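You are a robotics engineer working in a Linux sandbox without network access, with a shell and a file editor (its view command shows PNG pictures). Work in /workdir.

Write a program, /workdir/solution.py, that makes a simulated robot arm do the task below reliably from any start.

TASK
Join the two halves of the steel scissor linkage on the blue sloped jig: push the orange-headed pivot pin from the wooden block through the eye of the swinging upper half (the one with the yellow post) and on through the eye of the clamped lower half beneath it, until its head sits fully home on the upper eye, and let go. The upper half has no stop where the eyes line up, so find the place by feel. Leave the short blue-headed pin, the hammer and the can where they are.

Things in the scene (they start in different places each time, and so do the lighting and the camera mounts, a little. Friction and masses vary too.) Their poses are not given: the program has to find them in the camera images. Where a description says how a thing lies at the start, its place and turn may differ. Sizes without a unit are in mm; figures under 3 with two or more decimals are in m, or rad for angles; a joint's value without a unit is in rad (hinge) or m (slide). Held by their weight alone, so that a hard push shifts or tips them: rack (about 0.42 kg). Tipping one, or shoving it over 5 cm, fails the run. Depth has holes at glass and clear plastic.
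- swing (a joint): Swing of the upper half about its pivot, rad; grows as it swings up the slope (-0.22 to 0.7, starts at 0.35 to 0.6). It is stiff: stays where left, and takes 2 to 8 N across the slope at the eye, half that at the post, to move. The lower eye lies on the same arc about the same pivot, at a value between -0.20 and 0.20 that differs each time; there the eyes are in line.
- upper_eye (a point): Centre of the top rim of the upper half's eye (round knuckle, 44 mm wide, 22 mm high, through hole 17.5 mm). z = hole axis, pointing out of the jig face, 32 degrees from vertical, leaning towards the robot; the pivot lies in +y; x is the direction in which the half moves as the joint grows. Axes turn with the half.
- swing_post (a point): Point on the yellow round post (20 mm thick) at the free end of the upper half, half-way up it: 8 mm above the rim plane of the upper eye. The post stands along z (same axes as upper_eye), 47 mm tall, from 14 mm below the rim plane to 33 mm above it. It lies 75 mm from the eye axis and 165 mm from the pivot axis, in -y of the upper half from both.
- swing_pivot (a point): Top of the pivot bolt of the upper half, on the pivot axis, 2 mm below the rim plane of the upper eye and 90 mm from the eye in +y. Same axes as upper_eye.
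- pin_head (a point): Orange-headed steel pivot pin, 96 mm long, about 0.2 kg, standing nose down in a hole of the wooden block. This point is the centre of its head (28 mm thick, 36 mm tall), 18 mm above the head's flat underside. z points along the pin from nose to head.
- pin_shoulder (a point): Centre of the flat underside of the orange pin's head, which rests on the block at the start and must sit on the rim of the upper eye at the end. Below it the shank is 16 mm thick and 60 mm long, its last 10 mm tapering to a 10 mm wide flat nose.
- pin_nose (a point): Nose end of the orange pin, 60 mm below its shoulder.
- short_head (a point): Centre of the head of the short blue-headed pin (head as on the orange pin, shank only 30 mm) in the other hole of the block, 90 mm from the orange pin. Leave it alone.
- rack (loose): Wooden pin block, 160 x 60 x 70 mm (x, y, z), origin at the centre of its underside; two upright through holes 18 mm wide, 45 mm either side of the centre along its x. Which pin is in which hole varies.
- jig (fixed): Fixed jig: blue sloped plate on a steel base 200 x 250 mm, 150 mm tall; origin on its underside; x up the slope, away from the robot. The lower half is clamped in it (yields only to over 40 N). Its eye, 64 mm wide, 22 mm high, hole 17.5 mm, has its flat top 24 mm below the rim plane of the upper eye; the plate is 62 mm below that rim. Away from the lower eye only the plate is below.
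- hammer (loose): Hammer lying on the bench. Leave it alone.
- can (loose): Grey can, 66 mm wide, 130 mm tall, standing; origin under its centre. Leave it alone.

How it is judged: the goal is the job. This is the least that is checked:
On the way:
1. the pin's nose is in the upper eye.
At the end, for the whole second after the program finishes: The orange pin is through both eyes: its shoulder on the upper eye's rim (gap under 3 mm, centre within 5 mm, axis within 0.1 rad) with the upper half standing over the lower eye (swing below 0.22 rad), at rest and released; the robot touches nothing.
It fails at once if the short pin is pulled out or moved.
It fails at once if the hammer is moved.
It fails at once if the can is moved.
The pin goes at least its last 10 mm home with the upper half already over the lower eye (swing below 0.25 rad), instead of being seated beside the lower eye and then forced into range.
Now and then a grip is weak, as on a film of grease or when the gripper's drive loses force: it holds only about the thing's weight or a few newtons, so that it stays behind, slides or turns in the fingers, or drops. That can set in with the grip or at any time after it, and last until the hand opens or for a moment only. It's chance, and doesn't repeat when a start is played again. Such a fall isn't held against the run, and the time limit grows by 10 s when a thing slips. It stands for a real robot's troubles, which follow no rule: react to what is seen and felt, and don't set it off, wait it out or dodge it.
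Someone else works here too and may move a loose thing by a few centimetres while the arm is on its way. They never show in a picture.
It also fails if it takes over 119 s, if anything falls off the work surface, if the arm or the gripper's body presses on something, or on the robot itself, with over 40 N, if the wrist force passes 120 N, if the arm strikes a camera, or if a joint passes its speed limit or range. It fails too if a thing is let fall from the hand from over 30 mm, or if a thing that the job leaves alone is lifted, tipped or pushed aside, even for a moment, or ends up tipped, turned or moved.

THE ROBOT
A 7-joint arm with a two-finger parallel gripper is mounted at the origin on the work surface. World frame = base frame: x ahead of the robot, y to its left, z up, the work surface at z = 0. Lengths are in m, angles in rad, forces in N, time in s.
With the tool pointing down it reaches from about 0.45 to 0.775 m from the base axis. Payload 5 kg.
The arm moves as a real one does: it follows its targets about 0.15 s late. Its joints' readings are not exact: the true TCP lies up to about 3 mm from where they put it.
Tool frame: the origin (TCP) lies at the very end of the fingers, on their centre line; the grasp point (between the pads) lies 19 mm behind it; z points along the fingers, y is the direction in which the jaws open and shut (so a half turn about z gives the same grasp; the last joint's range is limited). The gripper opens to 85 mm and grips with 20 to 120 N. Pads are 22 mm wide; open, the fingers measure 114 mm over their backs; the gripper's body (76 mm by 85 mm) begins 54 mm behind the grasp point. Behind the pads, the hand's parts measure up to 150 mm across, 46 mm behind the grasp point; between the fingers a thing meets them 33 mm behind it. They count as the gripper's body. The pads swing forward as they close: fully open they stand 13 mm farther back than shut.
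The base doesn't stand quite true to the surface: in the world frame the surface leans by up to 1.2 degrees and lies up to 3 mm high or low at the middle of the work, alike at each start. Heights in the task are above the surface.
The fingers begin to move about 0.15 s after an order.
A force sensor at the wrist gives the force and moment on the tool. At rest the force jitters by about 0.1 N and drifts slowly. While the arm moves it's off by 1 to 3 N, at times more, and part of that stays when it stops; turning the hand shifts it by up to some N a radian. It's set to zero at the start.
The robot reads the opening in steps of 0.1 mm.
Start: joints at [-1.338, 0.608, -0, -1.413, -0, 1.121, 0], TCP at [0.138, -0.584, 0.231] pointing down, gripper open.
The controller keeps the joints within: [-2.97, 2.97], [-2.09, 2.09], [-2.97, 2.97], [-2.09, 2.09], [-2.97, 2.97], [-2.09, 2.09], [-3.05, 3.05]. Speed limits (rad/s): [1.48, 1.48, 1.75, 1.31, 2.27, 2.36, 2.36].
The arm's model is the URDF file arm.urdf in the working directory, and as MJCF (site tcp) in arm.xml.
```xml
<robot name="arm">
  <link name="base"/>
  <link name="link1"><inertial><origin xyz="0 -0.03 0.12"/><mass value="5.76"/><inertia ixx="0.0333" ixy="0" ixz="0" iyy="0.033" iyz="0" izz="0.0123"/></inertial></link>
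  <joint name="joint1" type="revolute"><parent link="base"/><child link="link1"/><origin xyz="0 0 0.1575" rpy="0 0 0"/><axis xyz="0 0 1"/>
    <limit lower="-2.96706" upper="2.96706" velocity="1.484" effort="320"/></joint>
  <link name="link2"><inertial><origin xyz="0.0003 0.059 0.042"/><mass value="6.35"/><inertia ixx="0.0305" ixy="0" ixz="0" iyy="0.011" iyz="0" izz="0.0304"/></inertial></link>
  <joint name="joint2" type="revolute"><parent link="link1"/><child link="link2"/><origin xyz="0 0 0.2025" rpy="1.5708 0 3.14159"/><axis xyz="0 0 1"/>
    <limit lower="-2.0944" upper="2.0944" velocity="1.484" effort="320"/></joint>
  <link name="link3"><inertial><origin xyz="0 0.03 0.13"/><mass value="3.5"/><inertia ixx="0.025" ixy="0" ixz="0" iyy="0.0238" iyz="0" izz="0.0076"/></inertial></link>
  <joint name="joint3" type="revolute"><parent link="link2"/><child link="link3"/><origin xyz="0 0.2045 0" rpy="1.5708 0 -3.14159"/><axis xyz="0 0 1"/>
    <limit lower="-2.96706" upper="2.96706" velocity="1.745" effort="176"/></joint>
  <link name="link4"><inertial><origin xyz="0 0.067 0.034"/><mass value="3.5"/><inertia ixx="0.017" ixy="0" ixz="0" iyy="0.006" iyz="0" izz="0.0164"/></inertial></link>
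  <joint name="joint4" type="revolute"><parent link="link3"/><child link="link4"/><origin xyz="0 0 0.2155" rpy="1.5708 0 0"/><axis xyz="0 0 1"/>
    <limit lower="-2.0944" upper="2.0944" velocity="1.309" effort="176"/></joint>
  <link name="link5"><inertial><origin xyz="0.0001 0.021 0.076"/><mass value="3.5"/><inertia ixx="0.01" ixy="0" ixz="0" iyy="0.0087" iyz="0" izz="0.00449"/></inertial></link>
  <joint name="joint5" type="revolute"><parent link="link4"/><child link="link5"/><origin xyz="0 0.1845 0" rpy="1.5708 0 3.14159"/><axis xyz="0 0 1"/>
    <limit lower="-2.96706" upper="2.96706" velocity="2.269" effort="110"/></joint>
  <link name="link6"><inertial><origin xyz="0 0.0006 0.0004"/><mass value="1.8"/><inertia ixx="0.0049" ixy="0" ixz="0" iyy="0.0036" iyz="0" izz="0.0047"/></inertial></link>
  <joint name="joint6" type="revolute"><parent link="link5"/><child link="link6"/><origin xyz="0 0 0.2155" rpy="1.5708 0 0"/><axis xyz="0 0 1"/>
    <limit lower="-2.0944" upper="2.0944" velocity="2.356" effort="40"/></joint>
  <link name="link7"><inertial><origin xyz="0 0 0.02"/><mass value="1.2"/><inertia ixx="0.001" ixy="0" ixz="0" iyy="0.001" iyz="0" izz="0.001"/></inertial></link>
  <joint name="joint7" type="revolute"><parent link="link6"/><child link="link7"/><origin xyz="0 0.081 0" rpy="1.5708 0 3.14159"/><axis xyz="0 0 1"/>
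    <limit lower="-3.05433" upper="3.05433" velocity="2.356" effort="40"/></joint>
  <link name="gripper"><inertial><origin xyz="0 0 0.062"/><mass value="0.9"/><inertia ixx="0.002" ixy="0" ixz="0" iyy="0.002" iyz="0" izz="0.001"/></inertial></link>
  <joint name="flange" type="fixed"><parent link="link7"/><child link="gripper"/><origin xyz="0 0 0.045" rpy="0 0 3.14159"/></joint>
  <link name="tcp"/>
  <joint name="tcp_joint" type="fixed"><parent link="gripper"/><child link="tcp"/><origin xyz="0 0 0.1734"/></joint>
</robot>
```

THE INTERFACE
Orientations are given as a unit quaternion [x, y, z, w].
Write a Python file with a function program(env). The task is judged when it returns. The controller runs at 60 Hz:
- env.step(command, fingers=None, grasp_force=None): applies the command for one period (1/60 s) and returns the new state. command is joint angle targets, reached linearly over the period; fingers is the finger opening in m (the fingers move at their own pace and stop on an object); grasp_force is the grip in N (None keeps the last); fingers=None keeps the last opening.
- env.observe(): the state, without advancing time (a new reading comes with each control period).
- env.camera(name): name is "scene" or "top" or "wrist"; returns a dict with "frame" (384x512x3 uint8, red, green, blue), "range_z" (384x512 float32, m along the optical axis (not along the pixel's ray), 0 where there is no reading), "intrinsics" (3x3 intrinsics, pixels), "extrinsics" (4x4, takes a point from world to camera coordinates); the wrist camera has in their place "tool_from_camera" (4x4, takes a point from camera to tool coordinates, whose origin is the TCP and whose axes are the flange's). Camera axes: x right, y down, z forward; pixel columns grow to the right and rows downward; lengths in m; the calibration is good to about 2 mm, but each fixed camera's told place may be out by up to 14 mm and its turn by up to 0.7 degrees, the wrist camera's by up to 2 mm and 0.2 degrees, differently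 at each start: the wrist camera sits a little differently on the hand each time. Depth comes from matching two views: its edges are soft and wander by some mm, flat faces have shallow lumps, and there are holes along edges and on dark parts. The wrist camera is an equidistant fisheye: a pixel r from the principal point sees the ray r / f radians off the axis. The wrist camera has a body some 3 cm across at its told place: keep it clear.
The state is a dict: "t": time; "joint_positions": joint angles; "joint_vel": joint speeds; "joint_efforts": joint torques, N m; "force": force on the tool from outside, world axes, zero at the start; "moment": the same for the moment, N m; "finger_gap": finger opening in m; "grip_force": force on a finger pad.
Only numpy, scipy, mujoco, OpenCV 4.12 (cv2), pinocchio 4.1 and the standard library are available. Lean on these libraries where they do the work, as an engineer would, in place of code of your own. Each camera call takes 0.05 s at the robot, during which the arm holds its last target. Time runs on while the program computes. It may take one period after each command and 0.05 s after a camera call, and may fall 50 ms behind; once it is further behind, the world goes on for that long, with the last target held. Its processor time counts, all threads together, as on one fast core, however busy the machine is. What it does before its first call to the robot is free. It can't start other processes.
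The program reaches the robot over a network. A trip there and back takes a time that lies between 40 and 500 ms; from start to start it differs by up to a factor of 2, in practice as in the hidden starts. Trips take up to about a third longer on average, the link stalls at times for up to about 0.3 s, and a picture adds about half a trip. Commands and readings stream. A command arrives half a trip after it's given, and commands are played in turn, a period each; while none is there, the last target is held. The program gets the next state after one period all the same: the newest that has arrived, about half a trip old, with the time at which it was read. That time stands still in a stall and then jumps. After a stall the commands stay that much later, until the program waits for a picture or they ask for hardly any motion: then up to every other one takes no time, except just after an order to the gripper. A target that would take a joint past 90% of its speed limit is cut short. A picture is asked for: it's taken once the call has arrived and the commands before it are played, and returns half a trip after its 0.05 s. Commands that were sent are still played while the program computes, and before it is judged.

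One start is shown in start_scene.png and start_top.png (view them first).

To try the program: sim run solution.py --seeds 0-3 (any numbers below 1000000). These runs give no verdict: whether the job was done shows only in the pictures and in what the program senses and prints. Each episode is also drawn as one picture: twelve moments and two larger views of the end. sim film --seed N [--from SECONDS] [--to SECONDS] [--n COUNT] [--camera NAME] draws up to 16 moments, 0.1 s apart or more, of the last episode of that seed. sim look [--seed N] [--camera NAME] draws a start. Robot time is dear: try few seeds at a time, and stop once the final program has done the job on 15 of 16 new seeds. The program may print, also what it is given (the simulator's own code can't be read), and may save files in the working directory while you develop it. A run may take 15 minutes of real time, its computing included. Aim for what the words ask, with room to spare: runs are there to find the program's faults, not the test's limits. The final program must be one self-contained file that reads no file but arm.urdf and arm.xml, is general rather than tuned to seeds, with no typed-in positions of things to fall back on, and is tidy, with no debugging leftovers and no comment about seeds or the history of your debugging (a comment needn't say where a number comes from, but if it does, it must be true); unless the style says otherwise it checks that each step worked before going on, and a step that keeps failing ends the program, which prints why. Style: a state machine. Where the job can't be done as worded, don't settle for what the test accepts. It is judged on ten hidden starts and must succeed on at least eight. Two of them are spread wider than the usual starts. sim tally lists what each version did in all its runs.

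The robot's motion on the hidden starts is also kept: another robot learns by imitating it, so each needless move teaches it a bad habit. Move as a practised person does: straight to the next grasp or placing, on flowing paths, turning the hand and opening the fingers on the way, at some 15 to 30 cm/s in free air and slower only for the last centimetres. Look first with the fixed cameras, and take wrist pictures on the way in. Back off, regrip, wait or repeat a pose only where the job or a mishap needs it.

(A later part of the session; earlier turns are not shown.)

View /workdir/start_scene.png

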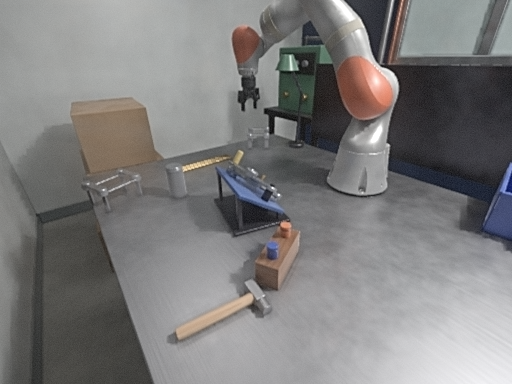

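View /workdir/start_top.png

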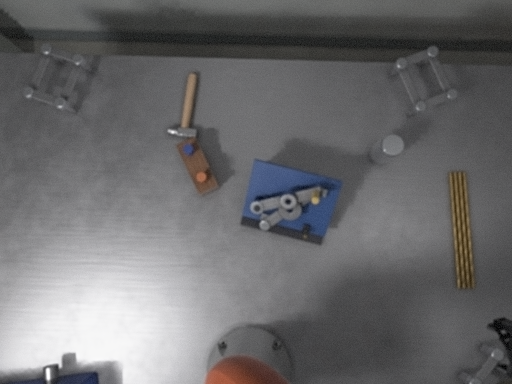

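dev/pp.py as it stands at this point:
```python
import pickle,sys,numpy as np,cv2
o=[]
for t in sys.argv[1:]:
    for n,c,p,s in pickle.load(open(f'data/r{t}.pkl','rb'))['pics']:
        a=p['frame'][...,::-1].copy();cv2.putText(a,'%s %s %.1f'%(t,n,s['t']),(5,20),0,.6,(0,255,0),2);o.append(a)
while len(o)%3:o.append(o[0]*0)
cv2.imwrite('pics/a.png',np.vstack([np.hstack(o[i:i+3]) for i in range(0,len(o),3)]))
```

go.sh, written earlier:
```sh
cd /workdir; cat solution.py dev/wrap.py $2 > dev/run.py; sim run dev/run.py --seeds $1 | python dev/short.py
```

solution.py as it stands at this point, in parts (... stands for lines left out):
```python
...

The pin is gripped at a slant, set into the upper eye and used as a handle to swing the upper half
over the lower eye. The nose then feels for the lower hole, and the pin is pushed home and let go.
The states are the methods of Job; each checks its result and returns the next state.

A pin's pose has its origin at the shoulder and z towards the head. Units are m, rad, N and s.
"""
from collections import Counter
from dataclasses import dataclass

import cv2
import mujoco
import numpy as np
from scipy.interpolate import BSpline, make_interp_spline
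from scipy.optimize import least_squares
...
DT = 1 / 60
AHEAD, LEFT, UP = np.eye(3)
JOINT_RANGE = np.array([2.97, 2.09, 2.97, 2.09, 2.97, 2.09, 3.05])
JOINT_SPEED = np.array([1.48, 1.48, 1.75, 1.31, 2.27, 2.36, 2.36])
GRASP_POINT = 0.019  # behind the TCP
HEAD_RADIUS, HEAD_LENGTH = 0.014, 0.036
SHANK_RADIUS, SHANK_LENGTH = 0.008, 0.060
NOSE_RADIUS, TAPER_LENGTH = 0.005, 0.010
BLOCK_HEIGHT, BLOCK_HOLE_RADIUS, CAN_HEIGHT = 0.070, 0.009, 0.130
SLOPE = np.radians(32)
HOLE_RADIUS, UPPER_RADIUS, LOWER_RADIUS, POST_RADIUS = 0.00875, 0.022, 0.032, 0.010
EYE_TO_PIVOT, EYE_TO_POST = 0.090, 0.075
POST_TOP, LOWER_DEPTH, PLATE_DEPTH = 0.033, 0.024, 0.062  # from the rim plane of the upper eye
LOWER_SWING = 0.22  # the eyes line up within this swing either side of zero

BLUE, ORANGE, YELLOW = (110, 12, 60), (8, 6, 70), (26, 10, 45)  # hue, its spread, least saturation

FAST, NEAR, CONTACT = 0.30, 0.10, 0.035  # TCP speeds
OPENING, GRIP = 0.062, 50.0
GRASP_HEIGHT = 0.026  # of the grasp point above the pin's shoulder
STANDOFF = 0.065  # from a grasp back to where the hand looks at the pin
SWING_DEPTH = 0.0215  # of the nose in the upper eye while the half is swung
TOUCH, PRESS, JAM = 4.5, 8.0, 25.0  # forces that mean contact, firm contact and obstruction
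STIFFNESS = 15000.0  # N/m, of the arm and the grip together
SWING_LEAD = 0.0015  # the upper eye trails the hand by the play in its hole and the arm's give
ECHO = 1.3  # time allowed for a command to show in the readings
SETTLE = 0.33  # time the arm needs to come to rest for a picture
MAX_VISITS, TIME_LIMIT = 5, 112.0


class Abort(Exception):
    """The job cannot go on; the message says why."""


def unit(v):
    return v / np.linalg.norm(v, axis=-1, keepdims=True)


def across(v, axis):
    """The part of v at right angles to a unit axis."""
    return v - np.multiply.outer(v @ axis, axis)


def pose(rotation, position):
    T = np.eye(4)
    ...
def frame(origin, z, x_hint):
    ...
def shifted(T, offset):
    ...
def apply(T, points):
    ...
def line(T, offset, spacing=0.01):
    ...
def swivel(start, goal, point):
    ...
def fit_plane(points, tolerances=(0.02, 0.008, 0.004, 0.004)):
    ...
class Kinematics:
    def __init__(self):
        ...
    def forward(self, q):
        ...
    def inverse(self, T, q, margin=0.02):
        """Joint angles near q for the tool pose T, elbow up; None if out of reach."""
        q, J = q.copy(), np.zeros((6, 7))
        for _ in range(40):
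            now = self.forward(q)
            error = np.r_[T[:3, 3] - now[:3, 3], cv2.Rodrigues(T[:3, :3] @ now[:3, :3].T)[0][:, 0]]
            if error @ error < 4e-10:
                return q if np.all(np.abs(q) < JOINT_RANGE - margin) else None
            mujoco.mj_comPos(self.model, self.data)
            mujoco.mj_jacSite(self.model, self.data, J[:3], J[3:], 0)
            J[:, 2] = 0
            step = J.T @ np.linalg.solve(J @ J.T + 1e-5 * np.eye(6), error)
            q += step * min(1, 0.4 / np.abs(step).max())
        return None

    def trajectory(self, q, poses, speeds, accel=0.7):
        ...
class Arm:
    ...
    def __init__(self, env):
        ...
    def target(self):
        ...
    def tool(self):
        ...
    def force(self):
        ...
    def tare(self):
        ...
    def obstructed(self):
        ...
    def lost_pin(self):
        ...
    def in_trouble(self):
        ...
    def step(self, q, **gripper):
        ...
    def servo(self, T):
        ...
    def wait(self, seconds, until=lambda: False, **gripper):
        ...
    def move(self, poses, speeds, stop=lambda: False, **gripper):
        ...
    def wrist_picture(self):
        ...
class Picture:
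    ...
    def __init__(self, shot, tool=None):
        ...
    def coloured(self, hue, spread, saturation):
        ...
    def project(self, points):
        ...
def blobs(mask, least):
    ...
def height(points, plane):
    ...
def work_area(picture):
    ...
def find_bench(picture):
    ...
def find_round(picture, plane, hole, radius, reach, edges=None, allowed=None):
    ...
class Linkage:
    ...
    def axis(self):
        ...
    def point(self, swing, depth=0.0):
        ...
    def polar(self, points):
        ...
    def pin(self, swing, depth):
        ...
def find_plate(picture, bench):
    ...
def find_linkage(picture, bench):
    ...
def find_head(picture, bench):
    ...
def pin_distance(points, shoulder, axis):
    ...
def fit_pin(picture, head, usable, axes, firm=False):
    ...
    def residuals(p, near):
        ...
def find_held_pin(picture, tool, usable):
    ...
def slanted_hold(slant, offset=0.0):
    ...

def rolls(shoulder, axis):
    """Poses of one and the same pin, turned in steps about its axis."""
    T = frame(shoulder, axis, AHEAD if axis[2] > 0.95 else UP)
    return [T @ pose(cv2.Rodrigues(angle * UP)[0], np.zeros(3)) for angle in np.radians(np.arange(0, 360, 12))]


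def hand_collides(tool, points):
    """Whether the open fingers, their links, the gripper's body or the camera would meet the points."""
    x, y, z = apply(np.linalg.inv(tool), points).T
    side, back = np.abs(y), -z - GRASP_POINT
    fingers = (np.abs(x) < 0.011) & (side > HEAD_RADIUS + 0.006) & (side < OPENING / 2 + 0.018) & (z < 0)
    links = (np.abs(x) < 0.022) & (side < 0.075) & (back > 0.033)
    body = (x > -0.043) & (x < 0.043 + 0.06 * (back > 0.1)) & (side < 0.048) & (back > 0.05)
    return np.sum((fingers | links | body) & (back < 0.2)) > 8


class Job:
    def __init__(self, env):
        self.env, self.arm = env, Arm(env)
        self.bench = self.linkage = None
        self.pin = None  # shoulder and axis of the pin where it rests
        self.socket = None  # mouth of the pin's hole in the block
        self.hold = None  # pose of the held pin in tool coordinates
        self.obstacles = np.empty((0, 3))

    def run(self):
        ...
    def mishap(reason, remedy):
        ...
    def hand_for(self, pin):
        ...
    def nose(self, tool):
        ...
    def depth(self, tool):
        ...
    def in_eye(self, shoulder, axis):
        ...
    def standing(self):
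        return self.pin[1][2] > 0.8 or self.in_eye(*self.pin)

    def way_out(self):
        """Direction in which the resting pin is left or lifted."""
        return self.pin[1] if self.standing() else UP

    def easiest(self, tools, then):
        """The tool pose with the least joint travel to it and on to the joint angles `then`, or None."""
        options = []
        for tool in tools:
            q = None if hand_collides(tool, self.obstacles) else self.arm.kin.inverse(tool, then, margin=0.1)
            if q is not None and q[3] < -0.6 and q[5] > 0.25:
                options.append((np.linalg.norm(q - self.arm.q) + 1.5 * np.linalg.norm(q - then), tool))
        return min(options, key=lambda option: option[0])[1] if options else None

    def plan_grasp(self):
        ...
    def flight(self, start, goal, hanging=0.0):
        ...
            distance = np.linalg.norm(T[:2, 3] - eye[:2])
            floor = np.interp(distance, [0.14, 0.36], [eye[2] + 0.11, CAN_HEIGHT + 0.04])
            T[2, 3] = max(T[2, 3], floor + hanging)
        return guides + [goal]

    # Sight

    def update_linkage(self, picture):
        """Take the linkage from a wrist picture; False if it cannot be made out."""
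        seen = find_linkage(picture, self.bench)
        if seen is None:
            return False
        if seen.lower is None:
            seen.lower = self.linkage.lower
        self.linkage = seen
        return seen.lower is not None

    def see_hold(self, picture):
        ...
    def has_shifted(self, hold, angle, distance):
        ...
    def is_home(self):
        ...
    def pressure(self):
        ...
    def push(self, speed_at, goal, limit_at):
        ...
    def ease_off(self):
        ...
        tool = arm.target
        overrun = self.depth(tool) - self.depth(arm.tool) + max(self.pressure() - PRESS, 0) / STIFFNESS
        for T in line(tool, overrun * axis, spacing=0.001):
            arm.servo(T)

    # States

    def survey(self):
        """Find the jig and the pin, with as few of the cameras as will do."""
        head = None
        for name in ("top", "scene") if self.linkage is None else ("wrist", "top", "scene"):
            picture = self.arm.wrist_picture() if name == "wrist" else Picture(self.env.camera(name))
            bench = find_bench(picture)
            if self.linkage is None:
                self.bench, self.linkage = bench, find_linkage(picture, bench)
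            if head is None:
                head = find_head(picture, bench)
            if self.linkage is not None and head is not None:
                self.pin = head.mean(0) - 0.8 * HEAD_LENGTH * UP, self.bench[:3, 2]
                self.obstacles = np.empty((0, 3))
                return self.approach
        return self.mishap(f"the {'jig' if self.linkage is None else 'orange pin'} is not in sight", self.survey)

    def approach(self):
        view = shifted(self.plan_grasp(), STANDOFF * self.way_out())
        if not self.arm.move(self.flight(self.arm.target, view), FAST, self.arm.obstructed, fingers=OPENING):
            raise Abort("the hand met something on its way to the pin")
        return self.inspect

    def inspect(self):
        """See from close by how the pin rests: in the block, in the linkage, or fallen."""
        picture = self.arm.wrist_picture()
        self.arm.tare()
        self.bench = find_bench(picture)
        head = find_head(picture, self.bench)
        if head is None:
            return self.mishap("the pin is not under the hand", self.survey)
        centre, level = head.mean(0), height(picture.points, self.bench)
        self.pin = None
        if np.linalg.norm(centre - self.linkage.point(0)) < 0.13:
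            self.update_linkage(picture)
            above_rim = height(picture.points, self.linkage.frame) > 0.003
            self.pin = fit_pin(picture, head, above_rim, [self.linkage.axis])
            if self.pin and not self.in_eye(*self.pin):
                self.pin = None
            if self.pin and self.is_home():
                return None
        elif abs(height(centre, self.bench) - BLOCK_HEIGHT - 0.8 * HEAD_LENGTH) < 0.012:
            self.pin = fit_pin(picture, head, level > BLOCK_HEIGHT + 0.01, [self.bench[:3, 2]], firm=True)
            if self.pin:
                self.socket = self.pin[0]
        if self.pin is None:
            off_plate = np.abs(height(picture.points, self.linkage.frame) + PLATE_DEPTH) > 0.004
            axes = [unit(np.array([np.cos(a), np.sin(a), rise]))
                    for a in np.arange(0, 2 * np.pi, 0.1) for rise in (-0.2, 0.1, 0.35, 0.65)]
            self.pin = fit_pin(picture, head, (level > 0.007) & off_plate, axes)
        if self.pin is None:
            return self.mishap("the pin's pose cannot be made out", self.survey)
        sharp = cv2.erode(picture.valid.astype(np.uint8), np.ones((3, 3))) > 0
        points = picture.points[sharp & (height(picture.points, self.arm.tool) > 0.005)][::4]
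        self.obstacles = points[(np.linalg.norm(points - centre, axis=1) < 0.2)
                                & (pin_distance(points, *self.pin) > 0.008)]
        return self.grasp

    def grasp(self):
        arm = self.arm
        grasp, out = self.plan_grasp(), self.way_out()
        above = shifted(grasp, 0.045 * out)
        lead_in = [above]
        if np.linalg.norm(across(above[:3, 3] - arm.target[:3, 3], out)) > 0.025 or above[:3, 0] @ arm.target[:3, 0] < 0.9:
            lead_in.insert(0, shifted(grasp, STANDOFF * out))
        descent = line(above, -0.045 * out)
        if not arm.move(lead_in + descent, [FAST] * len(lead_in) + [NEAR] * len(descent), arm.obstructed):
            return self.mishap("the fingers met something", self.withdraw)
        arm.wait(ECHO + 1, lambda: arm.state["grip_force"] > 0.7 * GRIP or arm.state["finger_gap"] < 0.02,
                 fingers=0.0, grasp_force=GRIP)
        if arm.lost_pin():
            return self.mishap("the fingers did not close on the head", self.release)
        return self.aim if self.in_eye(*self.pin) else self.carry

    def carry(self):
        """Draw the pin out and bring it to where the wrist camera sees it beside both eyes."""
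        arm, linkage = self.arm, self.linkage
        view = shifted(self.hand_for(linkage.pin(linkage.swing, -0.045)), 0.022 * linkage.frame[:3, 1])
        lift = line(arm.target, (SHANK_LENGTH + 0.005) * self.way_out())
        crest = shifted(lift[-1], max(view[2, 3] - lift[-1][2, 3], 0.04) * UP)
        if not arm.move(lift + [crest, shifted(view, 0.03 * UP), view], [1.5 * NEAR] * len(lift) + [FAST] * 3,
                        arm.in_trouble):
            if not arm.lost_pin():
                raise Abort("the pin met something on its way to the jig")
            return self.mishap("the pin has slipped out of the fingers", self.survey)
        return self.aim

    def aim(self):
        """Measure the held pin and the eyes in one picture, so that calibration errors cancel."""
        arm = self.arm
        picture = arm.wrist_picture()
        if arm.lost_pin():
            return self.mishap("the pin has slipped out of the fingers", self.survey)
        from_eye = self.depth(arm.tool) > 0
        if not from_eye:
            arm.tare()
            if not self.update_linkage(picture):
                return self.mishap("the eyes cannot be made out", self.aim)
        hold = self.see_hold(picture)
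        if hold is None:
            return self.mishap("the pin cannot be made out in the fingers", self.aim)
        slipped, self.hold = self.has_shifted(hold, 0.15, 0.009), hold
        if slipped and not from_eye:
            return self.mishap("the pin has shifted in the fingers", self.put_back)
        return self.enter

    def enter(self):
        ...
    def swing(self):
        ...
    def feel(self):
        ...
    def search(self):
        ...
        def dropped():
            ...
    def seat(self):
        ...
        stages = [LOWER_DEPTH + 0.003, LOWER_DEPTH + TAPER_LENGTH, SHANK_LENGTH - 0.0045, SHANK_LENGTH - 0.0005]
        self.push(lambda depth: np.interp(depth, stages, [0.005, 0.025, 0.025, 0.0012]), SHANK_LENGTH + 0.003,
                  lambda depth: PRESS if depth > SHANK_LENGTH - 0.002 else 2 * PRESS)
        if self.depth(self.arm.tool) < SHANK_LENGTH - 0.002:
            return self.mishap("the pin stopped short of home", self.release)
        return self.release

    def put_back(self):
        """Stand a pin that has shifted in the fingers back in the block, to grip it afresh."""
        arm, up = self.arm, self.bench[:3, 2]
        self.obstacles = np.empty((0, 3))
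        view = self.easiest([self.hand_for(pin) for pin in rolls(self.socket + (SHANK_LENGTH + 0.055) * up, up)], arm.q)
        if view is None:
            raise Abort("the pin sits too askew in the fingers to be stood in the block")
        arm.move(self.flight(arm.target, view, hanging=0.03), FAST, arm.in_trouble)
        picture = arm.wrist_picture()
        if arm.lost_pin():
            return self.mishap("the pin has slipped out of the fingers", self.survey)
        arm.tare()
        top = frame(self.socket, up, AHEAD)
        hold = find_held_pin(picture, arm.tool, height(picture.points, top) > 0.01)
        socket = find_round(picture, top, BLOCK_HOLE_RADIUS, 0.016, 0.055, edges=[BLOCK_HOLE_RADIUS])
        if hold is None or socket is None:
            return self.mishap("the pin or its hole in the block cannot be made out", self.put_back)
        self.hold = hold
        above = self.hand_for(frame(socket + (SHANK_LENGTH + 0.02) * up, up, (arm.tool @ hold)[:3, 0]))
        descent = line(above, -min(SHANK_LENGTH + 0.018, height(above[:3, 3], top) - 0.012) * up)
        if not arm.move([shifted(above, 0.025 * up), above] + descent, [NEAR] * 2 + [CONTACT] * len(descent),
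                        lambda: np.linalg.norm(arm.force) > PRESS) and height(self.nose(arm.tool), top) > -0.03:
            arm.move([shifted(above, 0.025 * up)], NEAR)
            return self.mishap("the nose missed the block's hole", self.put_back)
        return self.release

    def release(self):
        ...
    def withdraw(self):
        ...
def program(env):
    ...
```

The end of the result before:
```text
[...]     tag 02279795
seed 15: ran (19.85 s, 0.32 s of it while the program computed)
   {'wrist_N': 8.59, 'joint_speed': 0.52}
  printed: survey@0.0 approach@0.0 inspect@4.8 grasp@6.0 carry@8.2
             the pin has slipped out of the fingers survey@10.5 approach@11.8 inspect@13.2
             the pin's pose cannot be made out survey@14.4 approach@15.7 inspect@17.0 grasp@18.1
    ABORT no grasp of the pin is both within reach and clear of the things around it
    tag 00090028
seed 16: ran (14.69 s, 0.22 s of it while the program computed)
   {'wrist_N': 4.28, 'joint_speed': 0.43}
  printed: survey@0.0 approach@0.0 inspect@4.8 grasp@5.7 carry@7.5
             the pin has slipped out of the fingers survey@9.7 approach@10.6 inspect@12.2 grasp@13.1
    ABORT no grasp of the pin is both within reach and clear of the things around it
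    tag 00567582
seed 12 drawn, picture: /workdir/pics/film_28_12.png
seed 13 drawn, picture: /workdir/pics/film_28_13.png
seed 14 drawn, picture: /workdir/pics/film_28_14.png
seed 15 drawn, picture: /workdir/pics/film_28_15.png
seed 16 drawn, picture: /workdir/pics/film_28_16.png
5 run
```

```bash
cd /workdir; sed -i "s/\['pics'\]:/['pics'][2:]:/" dev/pp.py; python dev/pp.py 00633055 02279795 00090028 00567582
```

View /workdir/pics/a.png

View /workdir/pics/film_28_12.png

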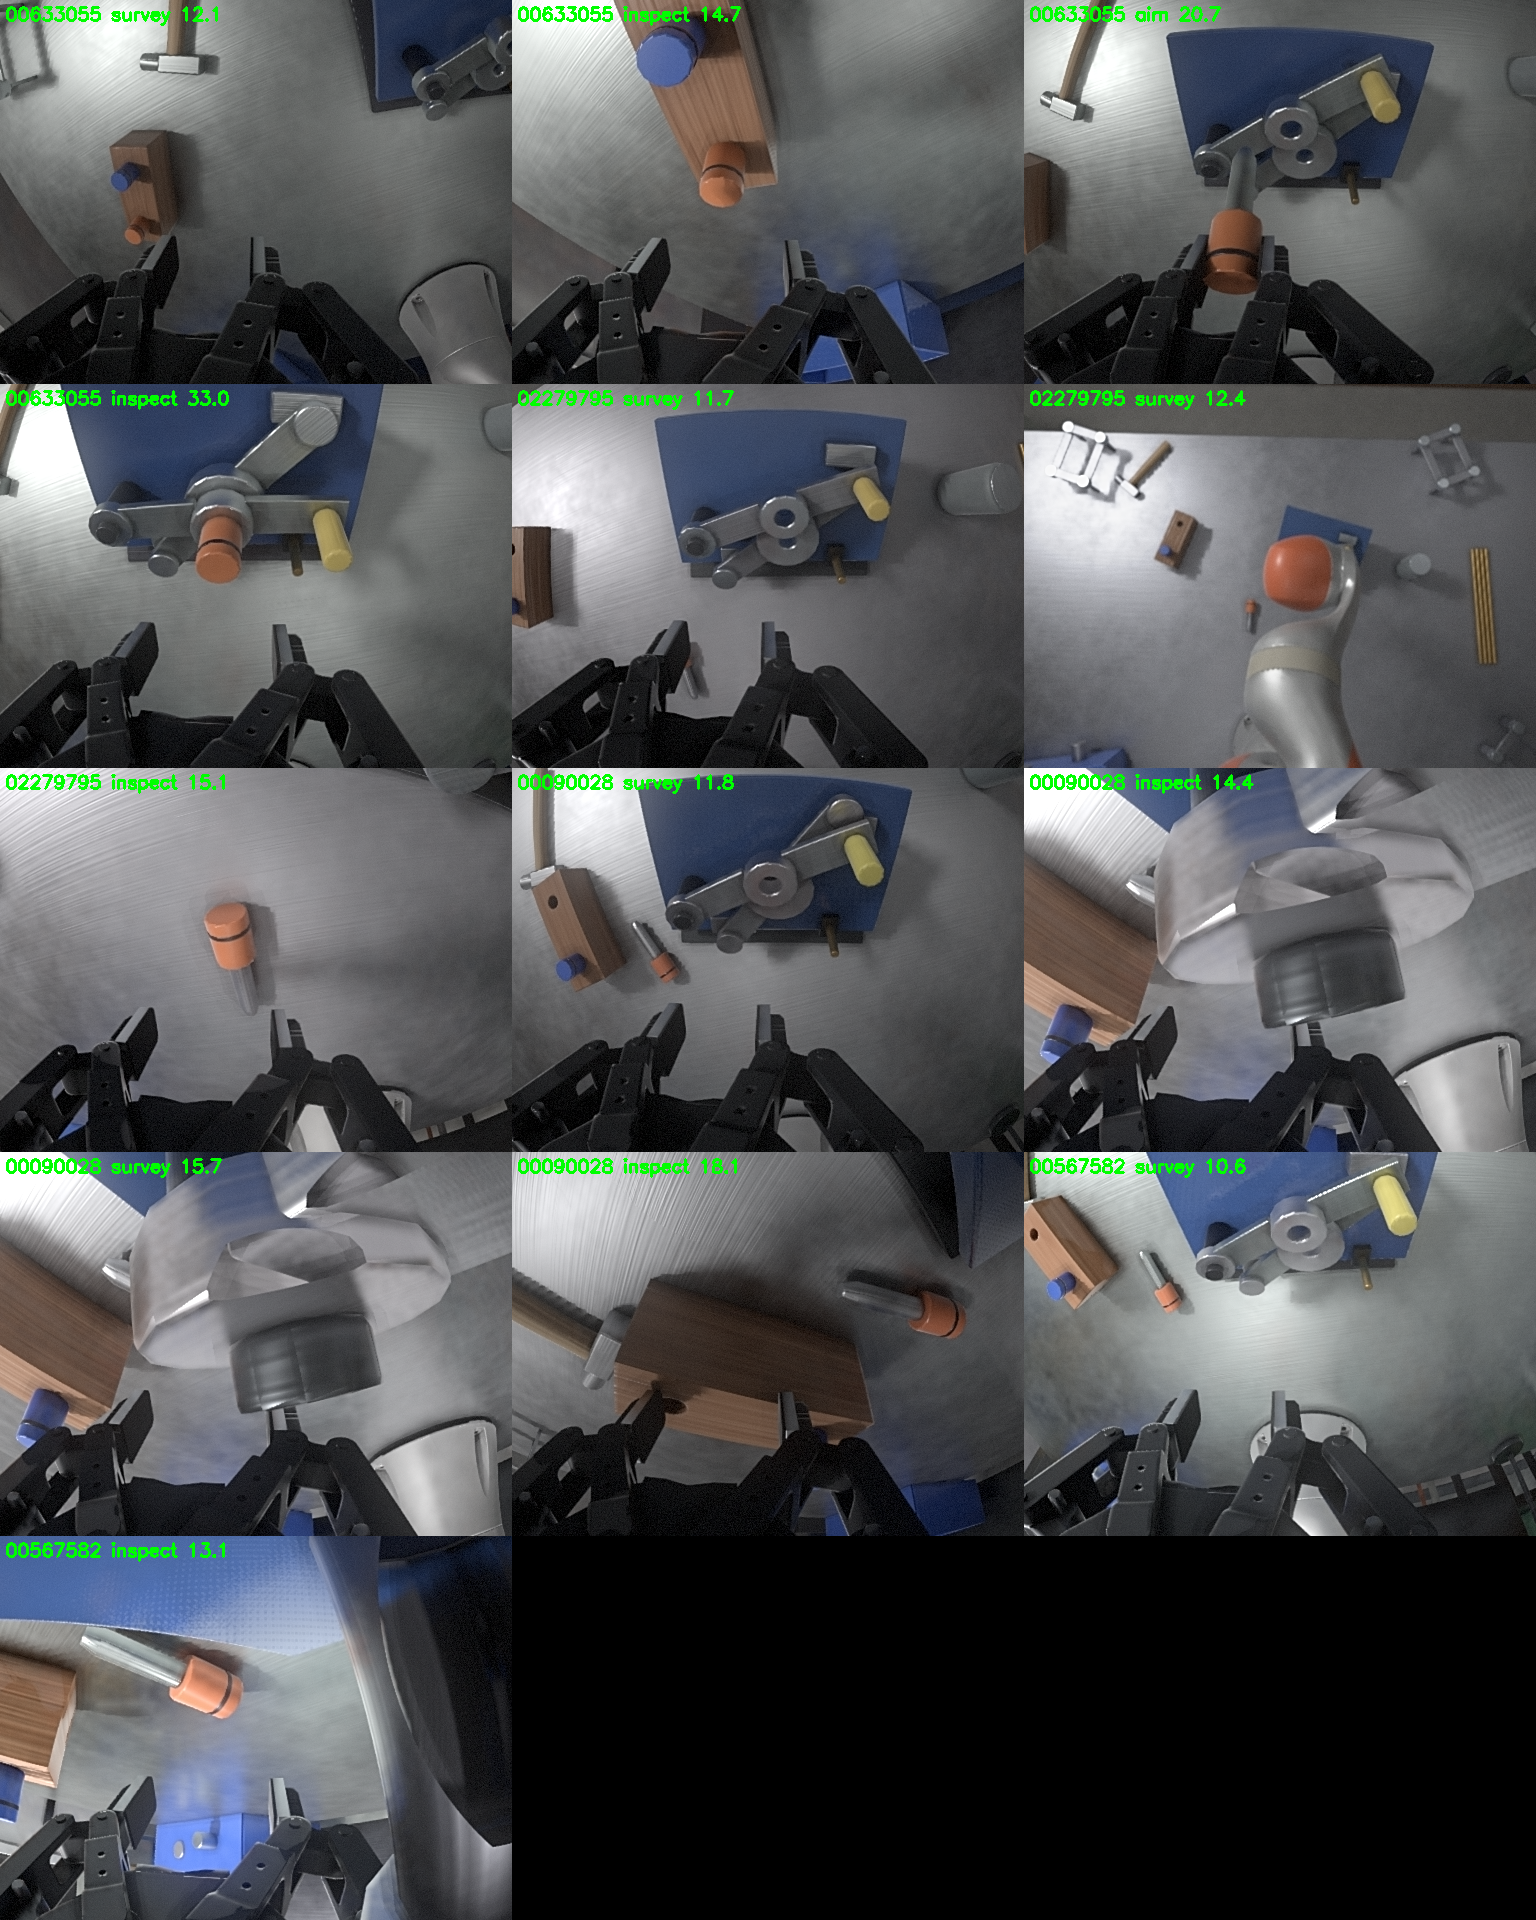

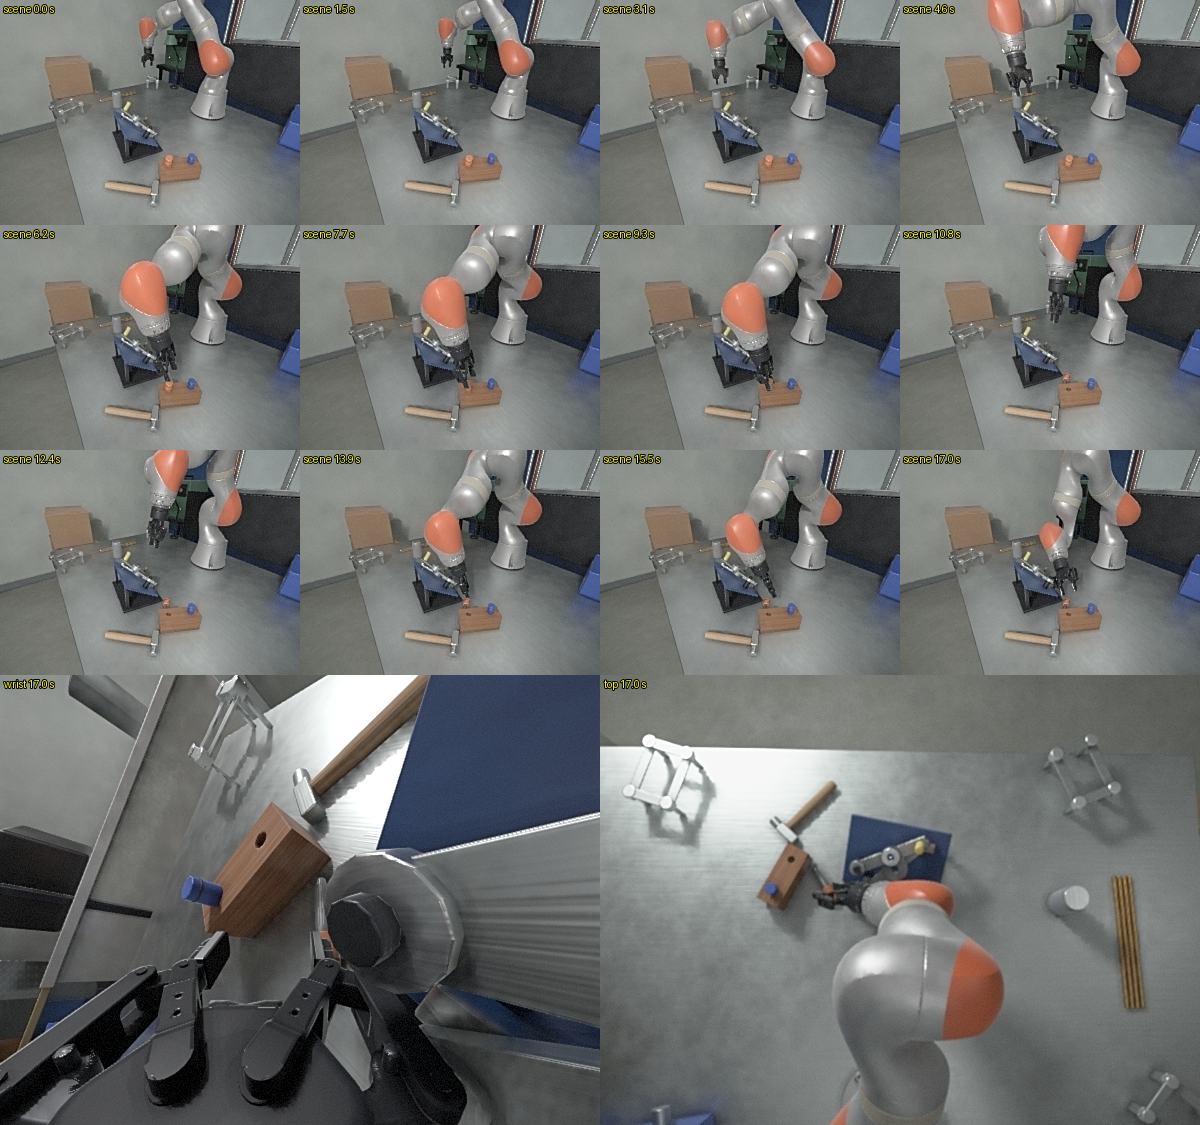

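```bash
cd /workdir; python - <<'E'
exec(open('dev/ed.py').read())
def between(a,b,new):
    i=s.index(a);j=s.index(b,i);r(s[i:j],new)
r("from collections import Counter","from collections import Counter, deque")
between("def hand_collides","class Job",'''def hand_collides(tool, points):
    """Whether the open fingers, their links, the gripper's body, the camera or the wrist would meet the points."""
    x, y, z = apply(np.linalg.inv(tool), points).T
    side, back = np.abs(y), -z - GRASP_POINT
    fingers = (np.abs(x) < 0.013) & (side > HEAD_RADIUS + 0.006) & (side < OPENING / 2 + 0.018) & (z < -0.002)
    links = (np.abs(x) < 0.022) & (side < 0.075) & (back > 0.025)
    body = (x > -0.043) & (x < 0.043 + 0.06 * (back > 0.095)) & (side < 0.048) & (back > 0.05)
    wrist = (np.hypot(x, y) < 0.08) & (back > 0.15) & (back < 0.38)
    return np.sum((fingers | links | body) & (back < 0.16) | wrist) > 3


''')
r('''        self.obstacles = np.empty((0, 3))

    def run''','''        self.clutter = None  # points on all that stood on the bench at the start
        self.jig_shape = None  # points on the jig, in the linkage's frame
        self.surroundings = deque(maxlen=3)  # points around the pin from the latest wrist pictures

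    def run''')
between("    def easiest(","    # Sight",'''    def joints_for(self, tool, near):
        """Joint angles for a tool pose, well clear of limits and singularities, or None."""
        q = self.arm.kin.inverse(tool, near, margin=0.08)
        return q if q is not None and q[3] < -0.6 and q[5] > 0.25 else None

    def easiest(self, tools, then):
        """The free tool pose with the least joint travel to it and on to the joint angles `then`, or None."""
        obstacles = np.vstack([apply(self.linkage.frame, self.jig_shape), *self.surroundings])
        options = []
        for tool in tools:
            q = self.joints_for(tool, then)
            if q is not None:
                options.append((np.linalg.norm(q - self.arm.q) + 1.5 * np.linalg.norm(q - then), tool))
        for _, tool in sorted(options, key=lambda option: option[0]):
            way_down = [shifted(tool, rise * UP) for rise in (0.12, 0.08, 0.04, 0)]
            if all(self.arm.kin.inverse(T, then) is not None and not hand_collides(T, obstacles) for T in way_down):
                return tool
        return None

    def plan_grasp(self):
        """Tool pose on the resting pin, with the least slant that lets the arm push it home.

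        A fallen pin that allows no such grasp is taken from above, to be laid out anew.
        """
        pins = rolls(*self.pin)
        if self.standing():
            holds = [slanted_hold(slant) for slant in STANDING_SLANTS]
        else:
            pins = [pins[-1], pins[0], pins[1]]
            holds = [slanted_hold(LYING_SLANT, LYING_OFFSET)]
        for self.hold in holds:
            q_home = self.joints_for(self.hand_for(self.linkage.pin(-LOWER_SWING, SHANK_LENGTH)), self.arm.q)
            grasp = None if q_home is None else self.easiest(map(self.hand_for, pins), q_home)
            if grasp is not None:
                return grasp
        for slant in [] if self.standing() else CROSSWISE_SLANTS:
            for half_turn in (np.eye(4), np.diag([-1.0, -1, 1, 1])):
                self.hold = half_turn @ slanted_hold(slant, LYING_OFFSET)
                grasp = self.easiest(map(self.hand_for, pins), self.arm.q)
                if grasp is not None:
                    return grasp
        raise Abort("no grasp of the pin is both within reach and clear of the things around it")

    def plan_lay_out(self):
        """Tool pose that lays the held pin on the nearest clear spot, turned to allow a slanted grasp."""
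        up, regrip = self.bench[:3, 2], np.linalg.inv(slanted_hold(LYING_SLANT, LYING_OFFSET))
        spots = [reach * heading(angle) for reach in (0.5, 0.56, 0.62) for angle in np.arange(-1.0, 1.15, 0.1)]
        for spot in sorted(spots, key=lambda spot: np.linalg.norm(spot - self.arm.target[:3, 3])):
            if np.linalg.norm((self.clutter - spot)[:, :2], axis=1).min() < 0.13:
                continue
            spot = spot + (HEAD_RADIUS + 0.004 - height(spot, self.bench)) * up
            pins = [frame(spot, unit(across(heading(angle), up)), up) for angle in np.arange(0, 2 * np.pi, 0.26)]
            good = np.array([self.joints_for(pin @ regrip, self.arm.q) is not None
                             and not hand_collides(pin @ regrip, self.clutter) for pin in pins])
            good &= np.roll(good, 1) & np.roll(good, -1)
            tool = self.easiest([self.hand_for(pins[k]) for k in np.flatnonzero(good)], self.arm.q)
            if tool is not None:
                return tool
        raise Abort("there is no clear spot on which to turn the fallen pin")

    def raised(self, tool, hanging=0.0):
        """The tool pose, lifted as far as needed to clear the jig and whatever stands on the bench."""
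        eye = self.linkage.point(self.linkage.swing)
        floor = np.interp(np.linalg.norm(tool[:2, 3] - eye[:2]), [0.14, 0.36], [eye[2] + 0.11, CAN_HEIGHT + 0.04])
        return shifted(tool, max(floor + hanging - tool[2, 3], 0) * UP)

    def flight(self, start, goal, hanging=0.0):
        """Guide poses from start to goal at a safe height."""
        kin = self.arm.kin
        ends = [kin.inverse(T, self.arm.q) for T in (start, goal)]
        if any(q is None for q in ends):
            raise Abort(f"the way to {np.round(goal[:3, 3], 3)} is out of reach")
        count = 2 + int(max(np.linalg.norm(goal[:3, 3] - start[:3, 3]) / 0.12, np.abs(ends[1] - ends[0]).max()))
        return [self.raised(kin.forward(q), hanging) for q in np.linspace(*ends, count)[1:-1]] + [goal]

    def hop(self, goal, hanging=0.0):
        """A flight that starts straight up and ends straight down, for places among other things."""
        start = self.arm.target
        crest, descent = self.raised(start, hanging), self.raised(goal, hanging)
        return (line(start, (crest - start)[:3, 3], 0.05) + self.flight(crest, descent, hanging)
                + line(descent, (goal - descent)[:3, 3], 0.05))

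''')
between("    def survey(","    def aim(",'''    def survey(self):
        """Find the jig and the pin with the fixed cameras."""
        head = None
        for name in ("top", "scene"):
            picture = Picture(self.env.camera(name))
            bench = find_bench(picture)
            if self.linkage is None:
                self.map_scene(picture, bench)
            if head is None:
                head = find_head(picture, bench)
            if self.linkage is not None and head is not None:
                self.pin = head.mean(0) - 0.8 * HEAD_LENGTH * UP, self.bench[:3, 2]
                return self.approach if self.on_block(head) else self.overlook
        return self.mishap(f"the {'jig' if self.linkage is None else 'orange pin'} is not in sight", self.survey)

    def overlook(self):
        """Bring the wrist camera high over a fallen pin."""
        outward, reach = unit(across(self.pin[0], UP)), np.linalg.norm(self.pin[0][:2])
        self.travel(self.hop(self.raised(frame(np.clip(reach, 0.44, 0.7) * outward + 0.2 * UP, -UP, outward))))
        return self.inspect

    def approach(self):
        view = shifted(self.plan_grasp(), STANDOFF * self.way_out())
        self.travel(self.flight(self.arm.target, view) if self.standing() else self.hop(view))
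        return self.inspect

    def inspect(self):
        """See with the wrist camera how the pin rests. The job ends here once the pin is seen to be home."""
        picture = self.arm.wrist_picture()
        self.arm.tare()
        self.bench = find_bench(picture)
        self.pin = self.see_resting_pin(picture)
        if self.pin is None:
            return self.mishap("the wrist camera cannot make out the pin", self.survey)
        if self.in_eye(*self.pin) and self.is_home():
            return None
        self.map_surroundings(picture)
        return self.grasp

    def grasp(self):
        arm = self.arm
        grasp, out = self.plan_grasp(), self.way_out()
        above = shifted(grasp, 0.045 * out)
        aside = np.linalg.norm(across((above - arm.target)[:3, 3], out))
        if aside > 0.08 or np.linalg.norm(cv2.Rodrigues(above[:3, :3].T @ arm.target[:3, :3])[0]) > 0.7:
            return self.approach
        lead_in = [shifted(grasp, STANDOFF * out), above] if aside > 0.025 else [above]
        descent = line(above, -0.045 * out)
        if not arm.move(lead_in + descent, [FAST] * len(lead_in) + [NEAR] * len(descent), arm.obstructed):
            arm.move([arm.tool], NEAR)
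            return self.mishap("the fingers met something", self.withdraw)
        arm.wait(ECHO + 1, lambda: arm.state["grip_force"] > 0.7 * GRIP or arm.state["finger_gap"] < 0.02,
                 fingers=0.0, grasp_force=GRIP)
        if arm.lost_pin() or arm.state["grip_force"] < 0.5 * GRIP:
            return self.mishap("the fingers have no firm hold on the head", self.release)
        if self.in_eye(*self.pin):
            return self.aim
        return self.carry if -self.hold[2, 2] > np.cos(CROSSWISE_SLANTS.min() - 0.1) else self.lay_out

    def carry(self):
        """Draw the pin out and bring it to where the wrist camera sees it beside both eyes."""
        arm, linkage = self.arm, self.linkage
        view = shifted(self.hand_for(linkage.pin(linkage.swing, -0.045)), 0.022 * linkage.frame[:3, 1])
        if self.standing():
            lift = line(arm.target, (SHANK_LENGTH + 0.005) * self.way_out())
            crest = shifted(lift[-1], max(view[2, 3] - lift[-1][2, 3], 0.04) * UP)
            poses, speeds = lift + [crest, shifted(view, 0.03 * UP), view], [1.5 * NEAR] * len(lift) + [FAST] * 3
        else:
            poses, speeds = self.hop(view, hanging=0.04), FAST
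        return self.aim if self.transport(poses, speeds) else self.recover

''')
r('''    # States
''','''    # Free motion

    def travel(self, poses):
        if not self.arm.move(poses, FAST, self.arm.obstructed, fingers=OPENING):
            raise Abort("the hand met something on its way to the pin")

    def transport(self, poses, speeds):
        """Move with the pin in hand; False if it is lost on the way."""
        if not self.arm.move(poses, speeds, self.arm.in_trouble) and not self.arm.lost_pin():
            raise Abort("the carried pin met something")
        return not self.arm.lost_pin()

    # States
''')
r('''    def update_linkage(''','''    def map_scene(self, picture, bench):
        self.bench, self.linkage = bench, find_linkage(picture, bench)
        if self.linkage is not None:
            self.clutter = picture.points[work_area(picture) & (height(picture.points, bench) > 0.012)]
            local = apply(np.linalg.inv(self.linkage.frame), self.clutter)
            self.jig_shape = local[np.all(np.abs(local + EYE_TO_PIVOT * LEFT) < 0.135, axis=1)]

    def map_surroundings(self, picture):
        """Note what stands around the pin, leaving out the hand itself and blurred depth edges."""
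        depth = height(picture.points, picture.camera).astype(np.float32)
        sharp = picture.valid & (cv2.morphologyEx(depth, cv2.MORPH_GRADIENT, np.ones((3, 3))) < 0.008)
        points = picture.points[sharp][::7]
        local = apply(np.linalg.inv(self.arm.tool), points)
        hand = (np.abs(local[:, 0]) < 0.05) & (np.abs(local[:, 1]) < 0.085) & (local[:, 2] < 0.01)
        nearby = np.linalg.norm(points - self.pin[0], axis=1) < 0.25
        self.surroundings.append(points[nearby & ~hand & (pin_distance(points, *self.pin) > 0.008)])

    def on_block(self, head):
        return abs(height(head.mean(0), self.bench) - BLOCK_HEIGHT - 0.8 * HEAD_LENGTH) < 0.014

    def see_resting_pin(self, picture):
        """Shoulder and axis of the pin in the upper eye, in the block or fallen, or None."""
        head, level = find_head(picture, self.bench), height(picture.points, self.bench)
        if head is None:
            return None
        if np.linalg.norm((self.arm.tool[:3, 3] - self.linkage.point(0))[:2]) < 0.15:
            self.update_linkage(picture)
        over_rim = height(picture.points, self.linkage.frame)
        if np.linalg.norm(head.mean(0) - self.linkage.point(self.linkage.swing)) < 0.1:
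            pin = fit_pin(picture, head, over_rim > 0.003, [self.linkage.axis])
            if pin and self.in_eye(*pin):
                return pin
        elif self.on_block(head):
            pin = fit_pin(picture, head, level > BLOCK_HEIGHT + 0.01, [self.bench[:3, 2]], firm=True)
            if pin and height(pin[0], self.bench) > BLOCK_HEIGHT - 0.005:
                self.socket = pin[0]
                return pin
        axes = [unit(heading(angle) + rise * UP) for angle in np.arange(0, 2 * np.pi, 0.1)
                for rise in (-0.6, -0.3, 0, 0.3, 0.6)]
        return fit_pin(picture, head, (level > 0.007) & (np.abs(over_rim + PLATE_DEPTH) > 0.004), axes + [UP])

    def update_linkage(''')
between("    def put_back(","        arm.tare()\n        top =",'''    def recover(self):
        """Open the empty fingers and give the pin that left them a moment to come to rest."""
        self.arm.wait(0.4, fingers=OPENING)
        return self.mishap("the pin has slipped out of the fingers", self.inspect)

    def lay_out(self):
        """Lay a pin that had to be taken crosswise down where it can be gripped at a slant."""
        tool = self.plan_lay_out()
        poses = self.hop(shifted(tool, 0.02 * UP), hanging=0.02)
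        return self.release if self.transport(poses + [tool], [FAST] * len(poses) + [CONTACT]) else self.recover

    def put_back(self):
        """Stand a pin that has shifted in the fingers back in the block, to grip it afresh."""
        arm, up = self.arm, self.bench[:3, 2]
        pins = [] if self.socket is None else rolls(self.socket + 0.02 * up, up)
        tool = self.easiest(map(self.hand_for, pins), arm.q)
        if tool is None:
            raise Abort("the pin cannot be stood in the block as it sits in the fingers")
        view = shifted(tool, (SHANK_LENGTH + 0.035) * up)
        self.transport(self.flight(arm.target, view, hanging=0.03), FAST)
        picture = arm.wrist_picture()
        if arm.lost_pin():
            return self.recover
''')
r('''return self.mishap("the pin has slipped out of the fingers", self.survey)''',"return self.recover")
r('''def across(''','''def heading(angle):
    return np.array([np.cos(angle), np.sin(angle), 0.0])


def across(''')
r("STANDOFF = ",'''STANDING_SLANTS = np.radians([22, 30, 38, 46, 14])  # angles between hand and pin, best first
LYING_SLANT, CROSSWISE_SLANTS = np.radians(40), np.radians([90, 75, 105, 60, 120])
LYING_OFFSET = 0.011  # of the grasp point above a lying pin's axis, so that the fingers clear the bench
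STANDOFF = ''')
r('''            if error @ error < 4e-10:
''','''            if error @ error < 4e-10:
                if q[5] < 0:
                    q[4:] = q[4] + np.pi, -q[5], q[6] + np.pi
                q = (q + np.pi) % (2 * np.pi) - np.pi
''')
r("elbow up; None","with joint 3 as in q; None")
r("MAX_VISITS, TIME_LIMIT = 5,","MAX_VISITS, TIME_LIMIT = 8,")
E
sed -i 's/        c=s.e.camera(n);s.D\[.pics.\].append((s.name,n,c,s.e.observe()));return c/        c=s.e.camera(n);s.D["pics"].append((s.name,n,c,s.e.observe()));return c/' dev/wrap.py
bash dev/go.sh 12 dev/f_drop.py; bash dev/go.sh 14-16 dev/f_drop.py
```

```text
seed 12: ran (32.52 s, 0.52 s of it while the program computed)
   {'wrist_N': 34.2, 'joint_speed': 0.59}
  printed: survey@0.0 approach@0.0 inspect@5.2 grasp@6.4 carry@8.4 recover@9.9
             the pin has slipped out of the fingers inspect@10.3 grasp@11.5 approach@11.5 inspect@12.7 grasp@13.8 carry@15.8 aim@17.9 enter@19.1 swing@20.8 feel@22.1 seat@24.3 release@28.2 withdraw@28.9 inspect@29.6
             head -0.4 mm above the rim, swing 0.149 rad
    DONE 30.975
    tag 01204564
seed 12 drawn, picture: /workdir/pics/film_29_12.png
1 run

seed 14: ran (36.18 s, 0.6 s of it while the program computed)
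   {'wrist_N': 22.13, 'joint_speed': 0.6}
  printed: survey@0.0 approach@0.0 inspect@5.2 grasp@6.2 carry@8.1 recover@10.7
             the pin has slipped out of the fingers inspect@11.1 grasp@12.1 approach@12.1 inspect@15.4 grasp@16.4 carry@18.3 aim@21.9 enter@23.0 swing@24.5 feel@25.9 seat@28.0 release@32.0 withdraw@32.7 inspect@33.5
             head -0.4 mm above the rim, swing -0.068 rad
    DONE 34.5833
    tag 02279795
seed 15: ran (45.76 s, 0.83 s of it while the program computed)
   {'wrist_N': 24.5, 'joint_speed': 0.6}
  printed: survey@0.0 approach@0.0 inspect@4.8 grasp@6.0 carry@8.2 recover@10.5
             the pin has slipped out of the fingers inspect@10.9 grasp@12.1 approach@12.1 inspect@13.8 grasp@15.0 lay_out@17.0 release@20.7 withdraw@21.4 inspect@22.2 grasp@23.4 approach@23.4 inspect@25.7 grasp@26.9 carry@28.9 aim@32.0 enter@33.1 swing@34.8 feel@35.8 seat@37.9 release@41.3 withdraw@42.0 inspect@42.8
             head 0.2 mm above the rim, swing 0.194 rad
    DONE 44.1917
    tag 00090028
seed 16: ran (42.2 s, 0.84 s of it while the program computed)
   {'wrist_N': 19.79, 'joint_speed': 0.6}
  printed: survey@0.0 approach@0.0 inspect@4.8 grasp@5.7 carry@7.5 recover@9.8
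             the pin has slipped out of the fingers inspect@10.2 grasp@11.2 approach@11.2 inspect@13.0 grasp@13.9 lay_out@15.6 release@19.2 withdraw@19.8 inspect@20.5 grasp@21.4 approach@21.4 inspect@23.6 grasp@24.5 carry@26.3 aim@29.4 enter@30.3 swing@31.8 feel@33.4 seat@35.4 release@38.4 withdraw@39.0 inspect@39.7
             head 0.3 mm above the rim, swing -0.020 rad
    DONE 40.7417
    tag 00567582
seed 14 drawn, picture: /workdir/pics/film_32_14.png
seed 15 drawn, picture: /workdir/pics/film_32_15.png
seed 16 drawn, picture: /workdir/pics/film_32_16.png
3 run
```

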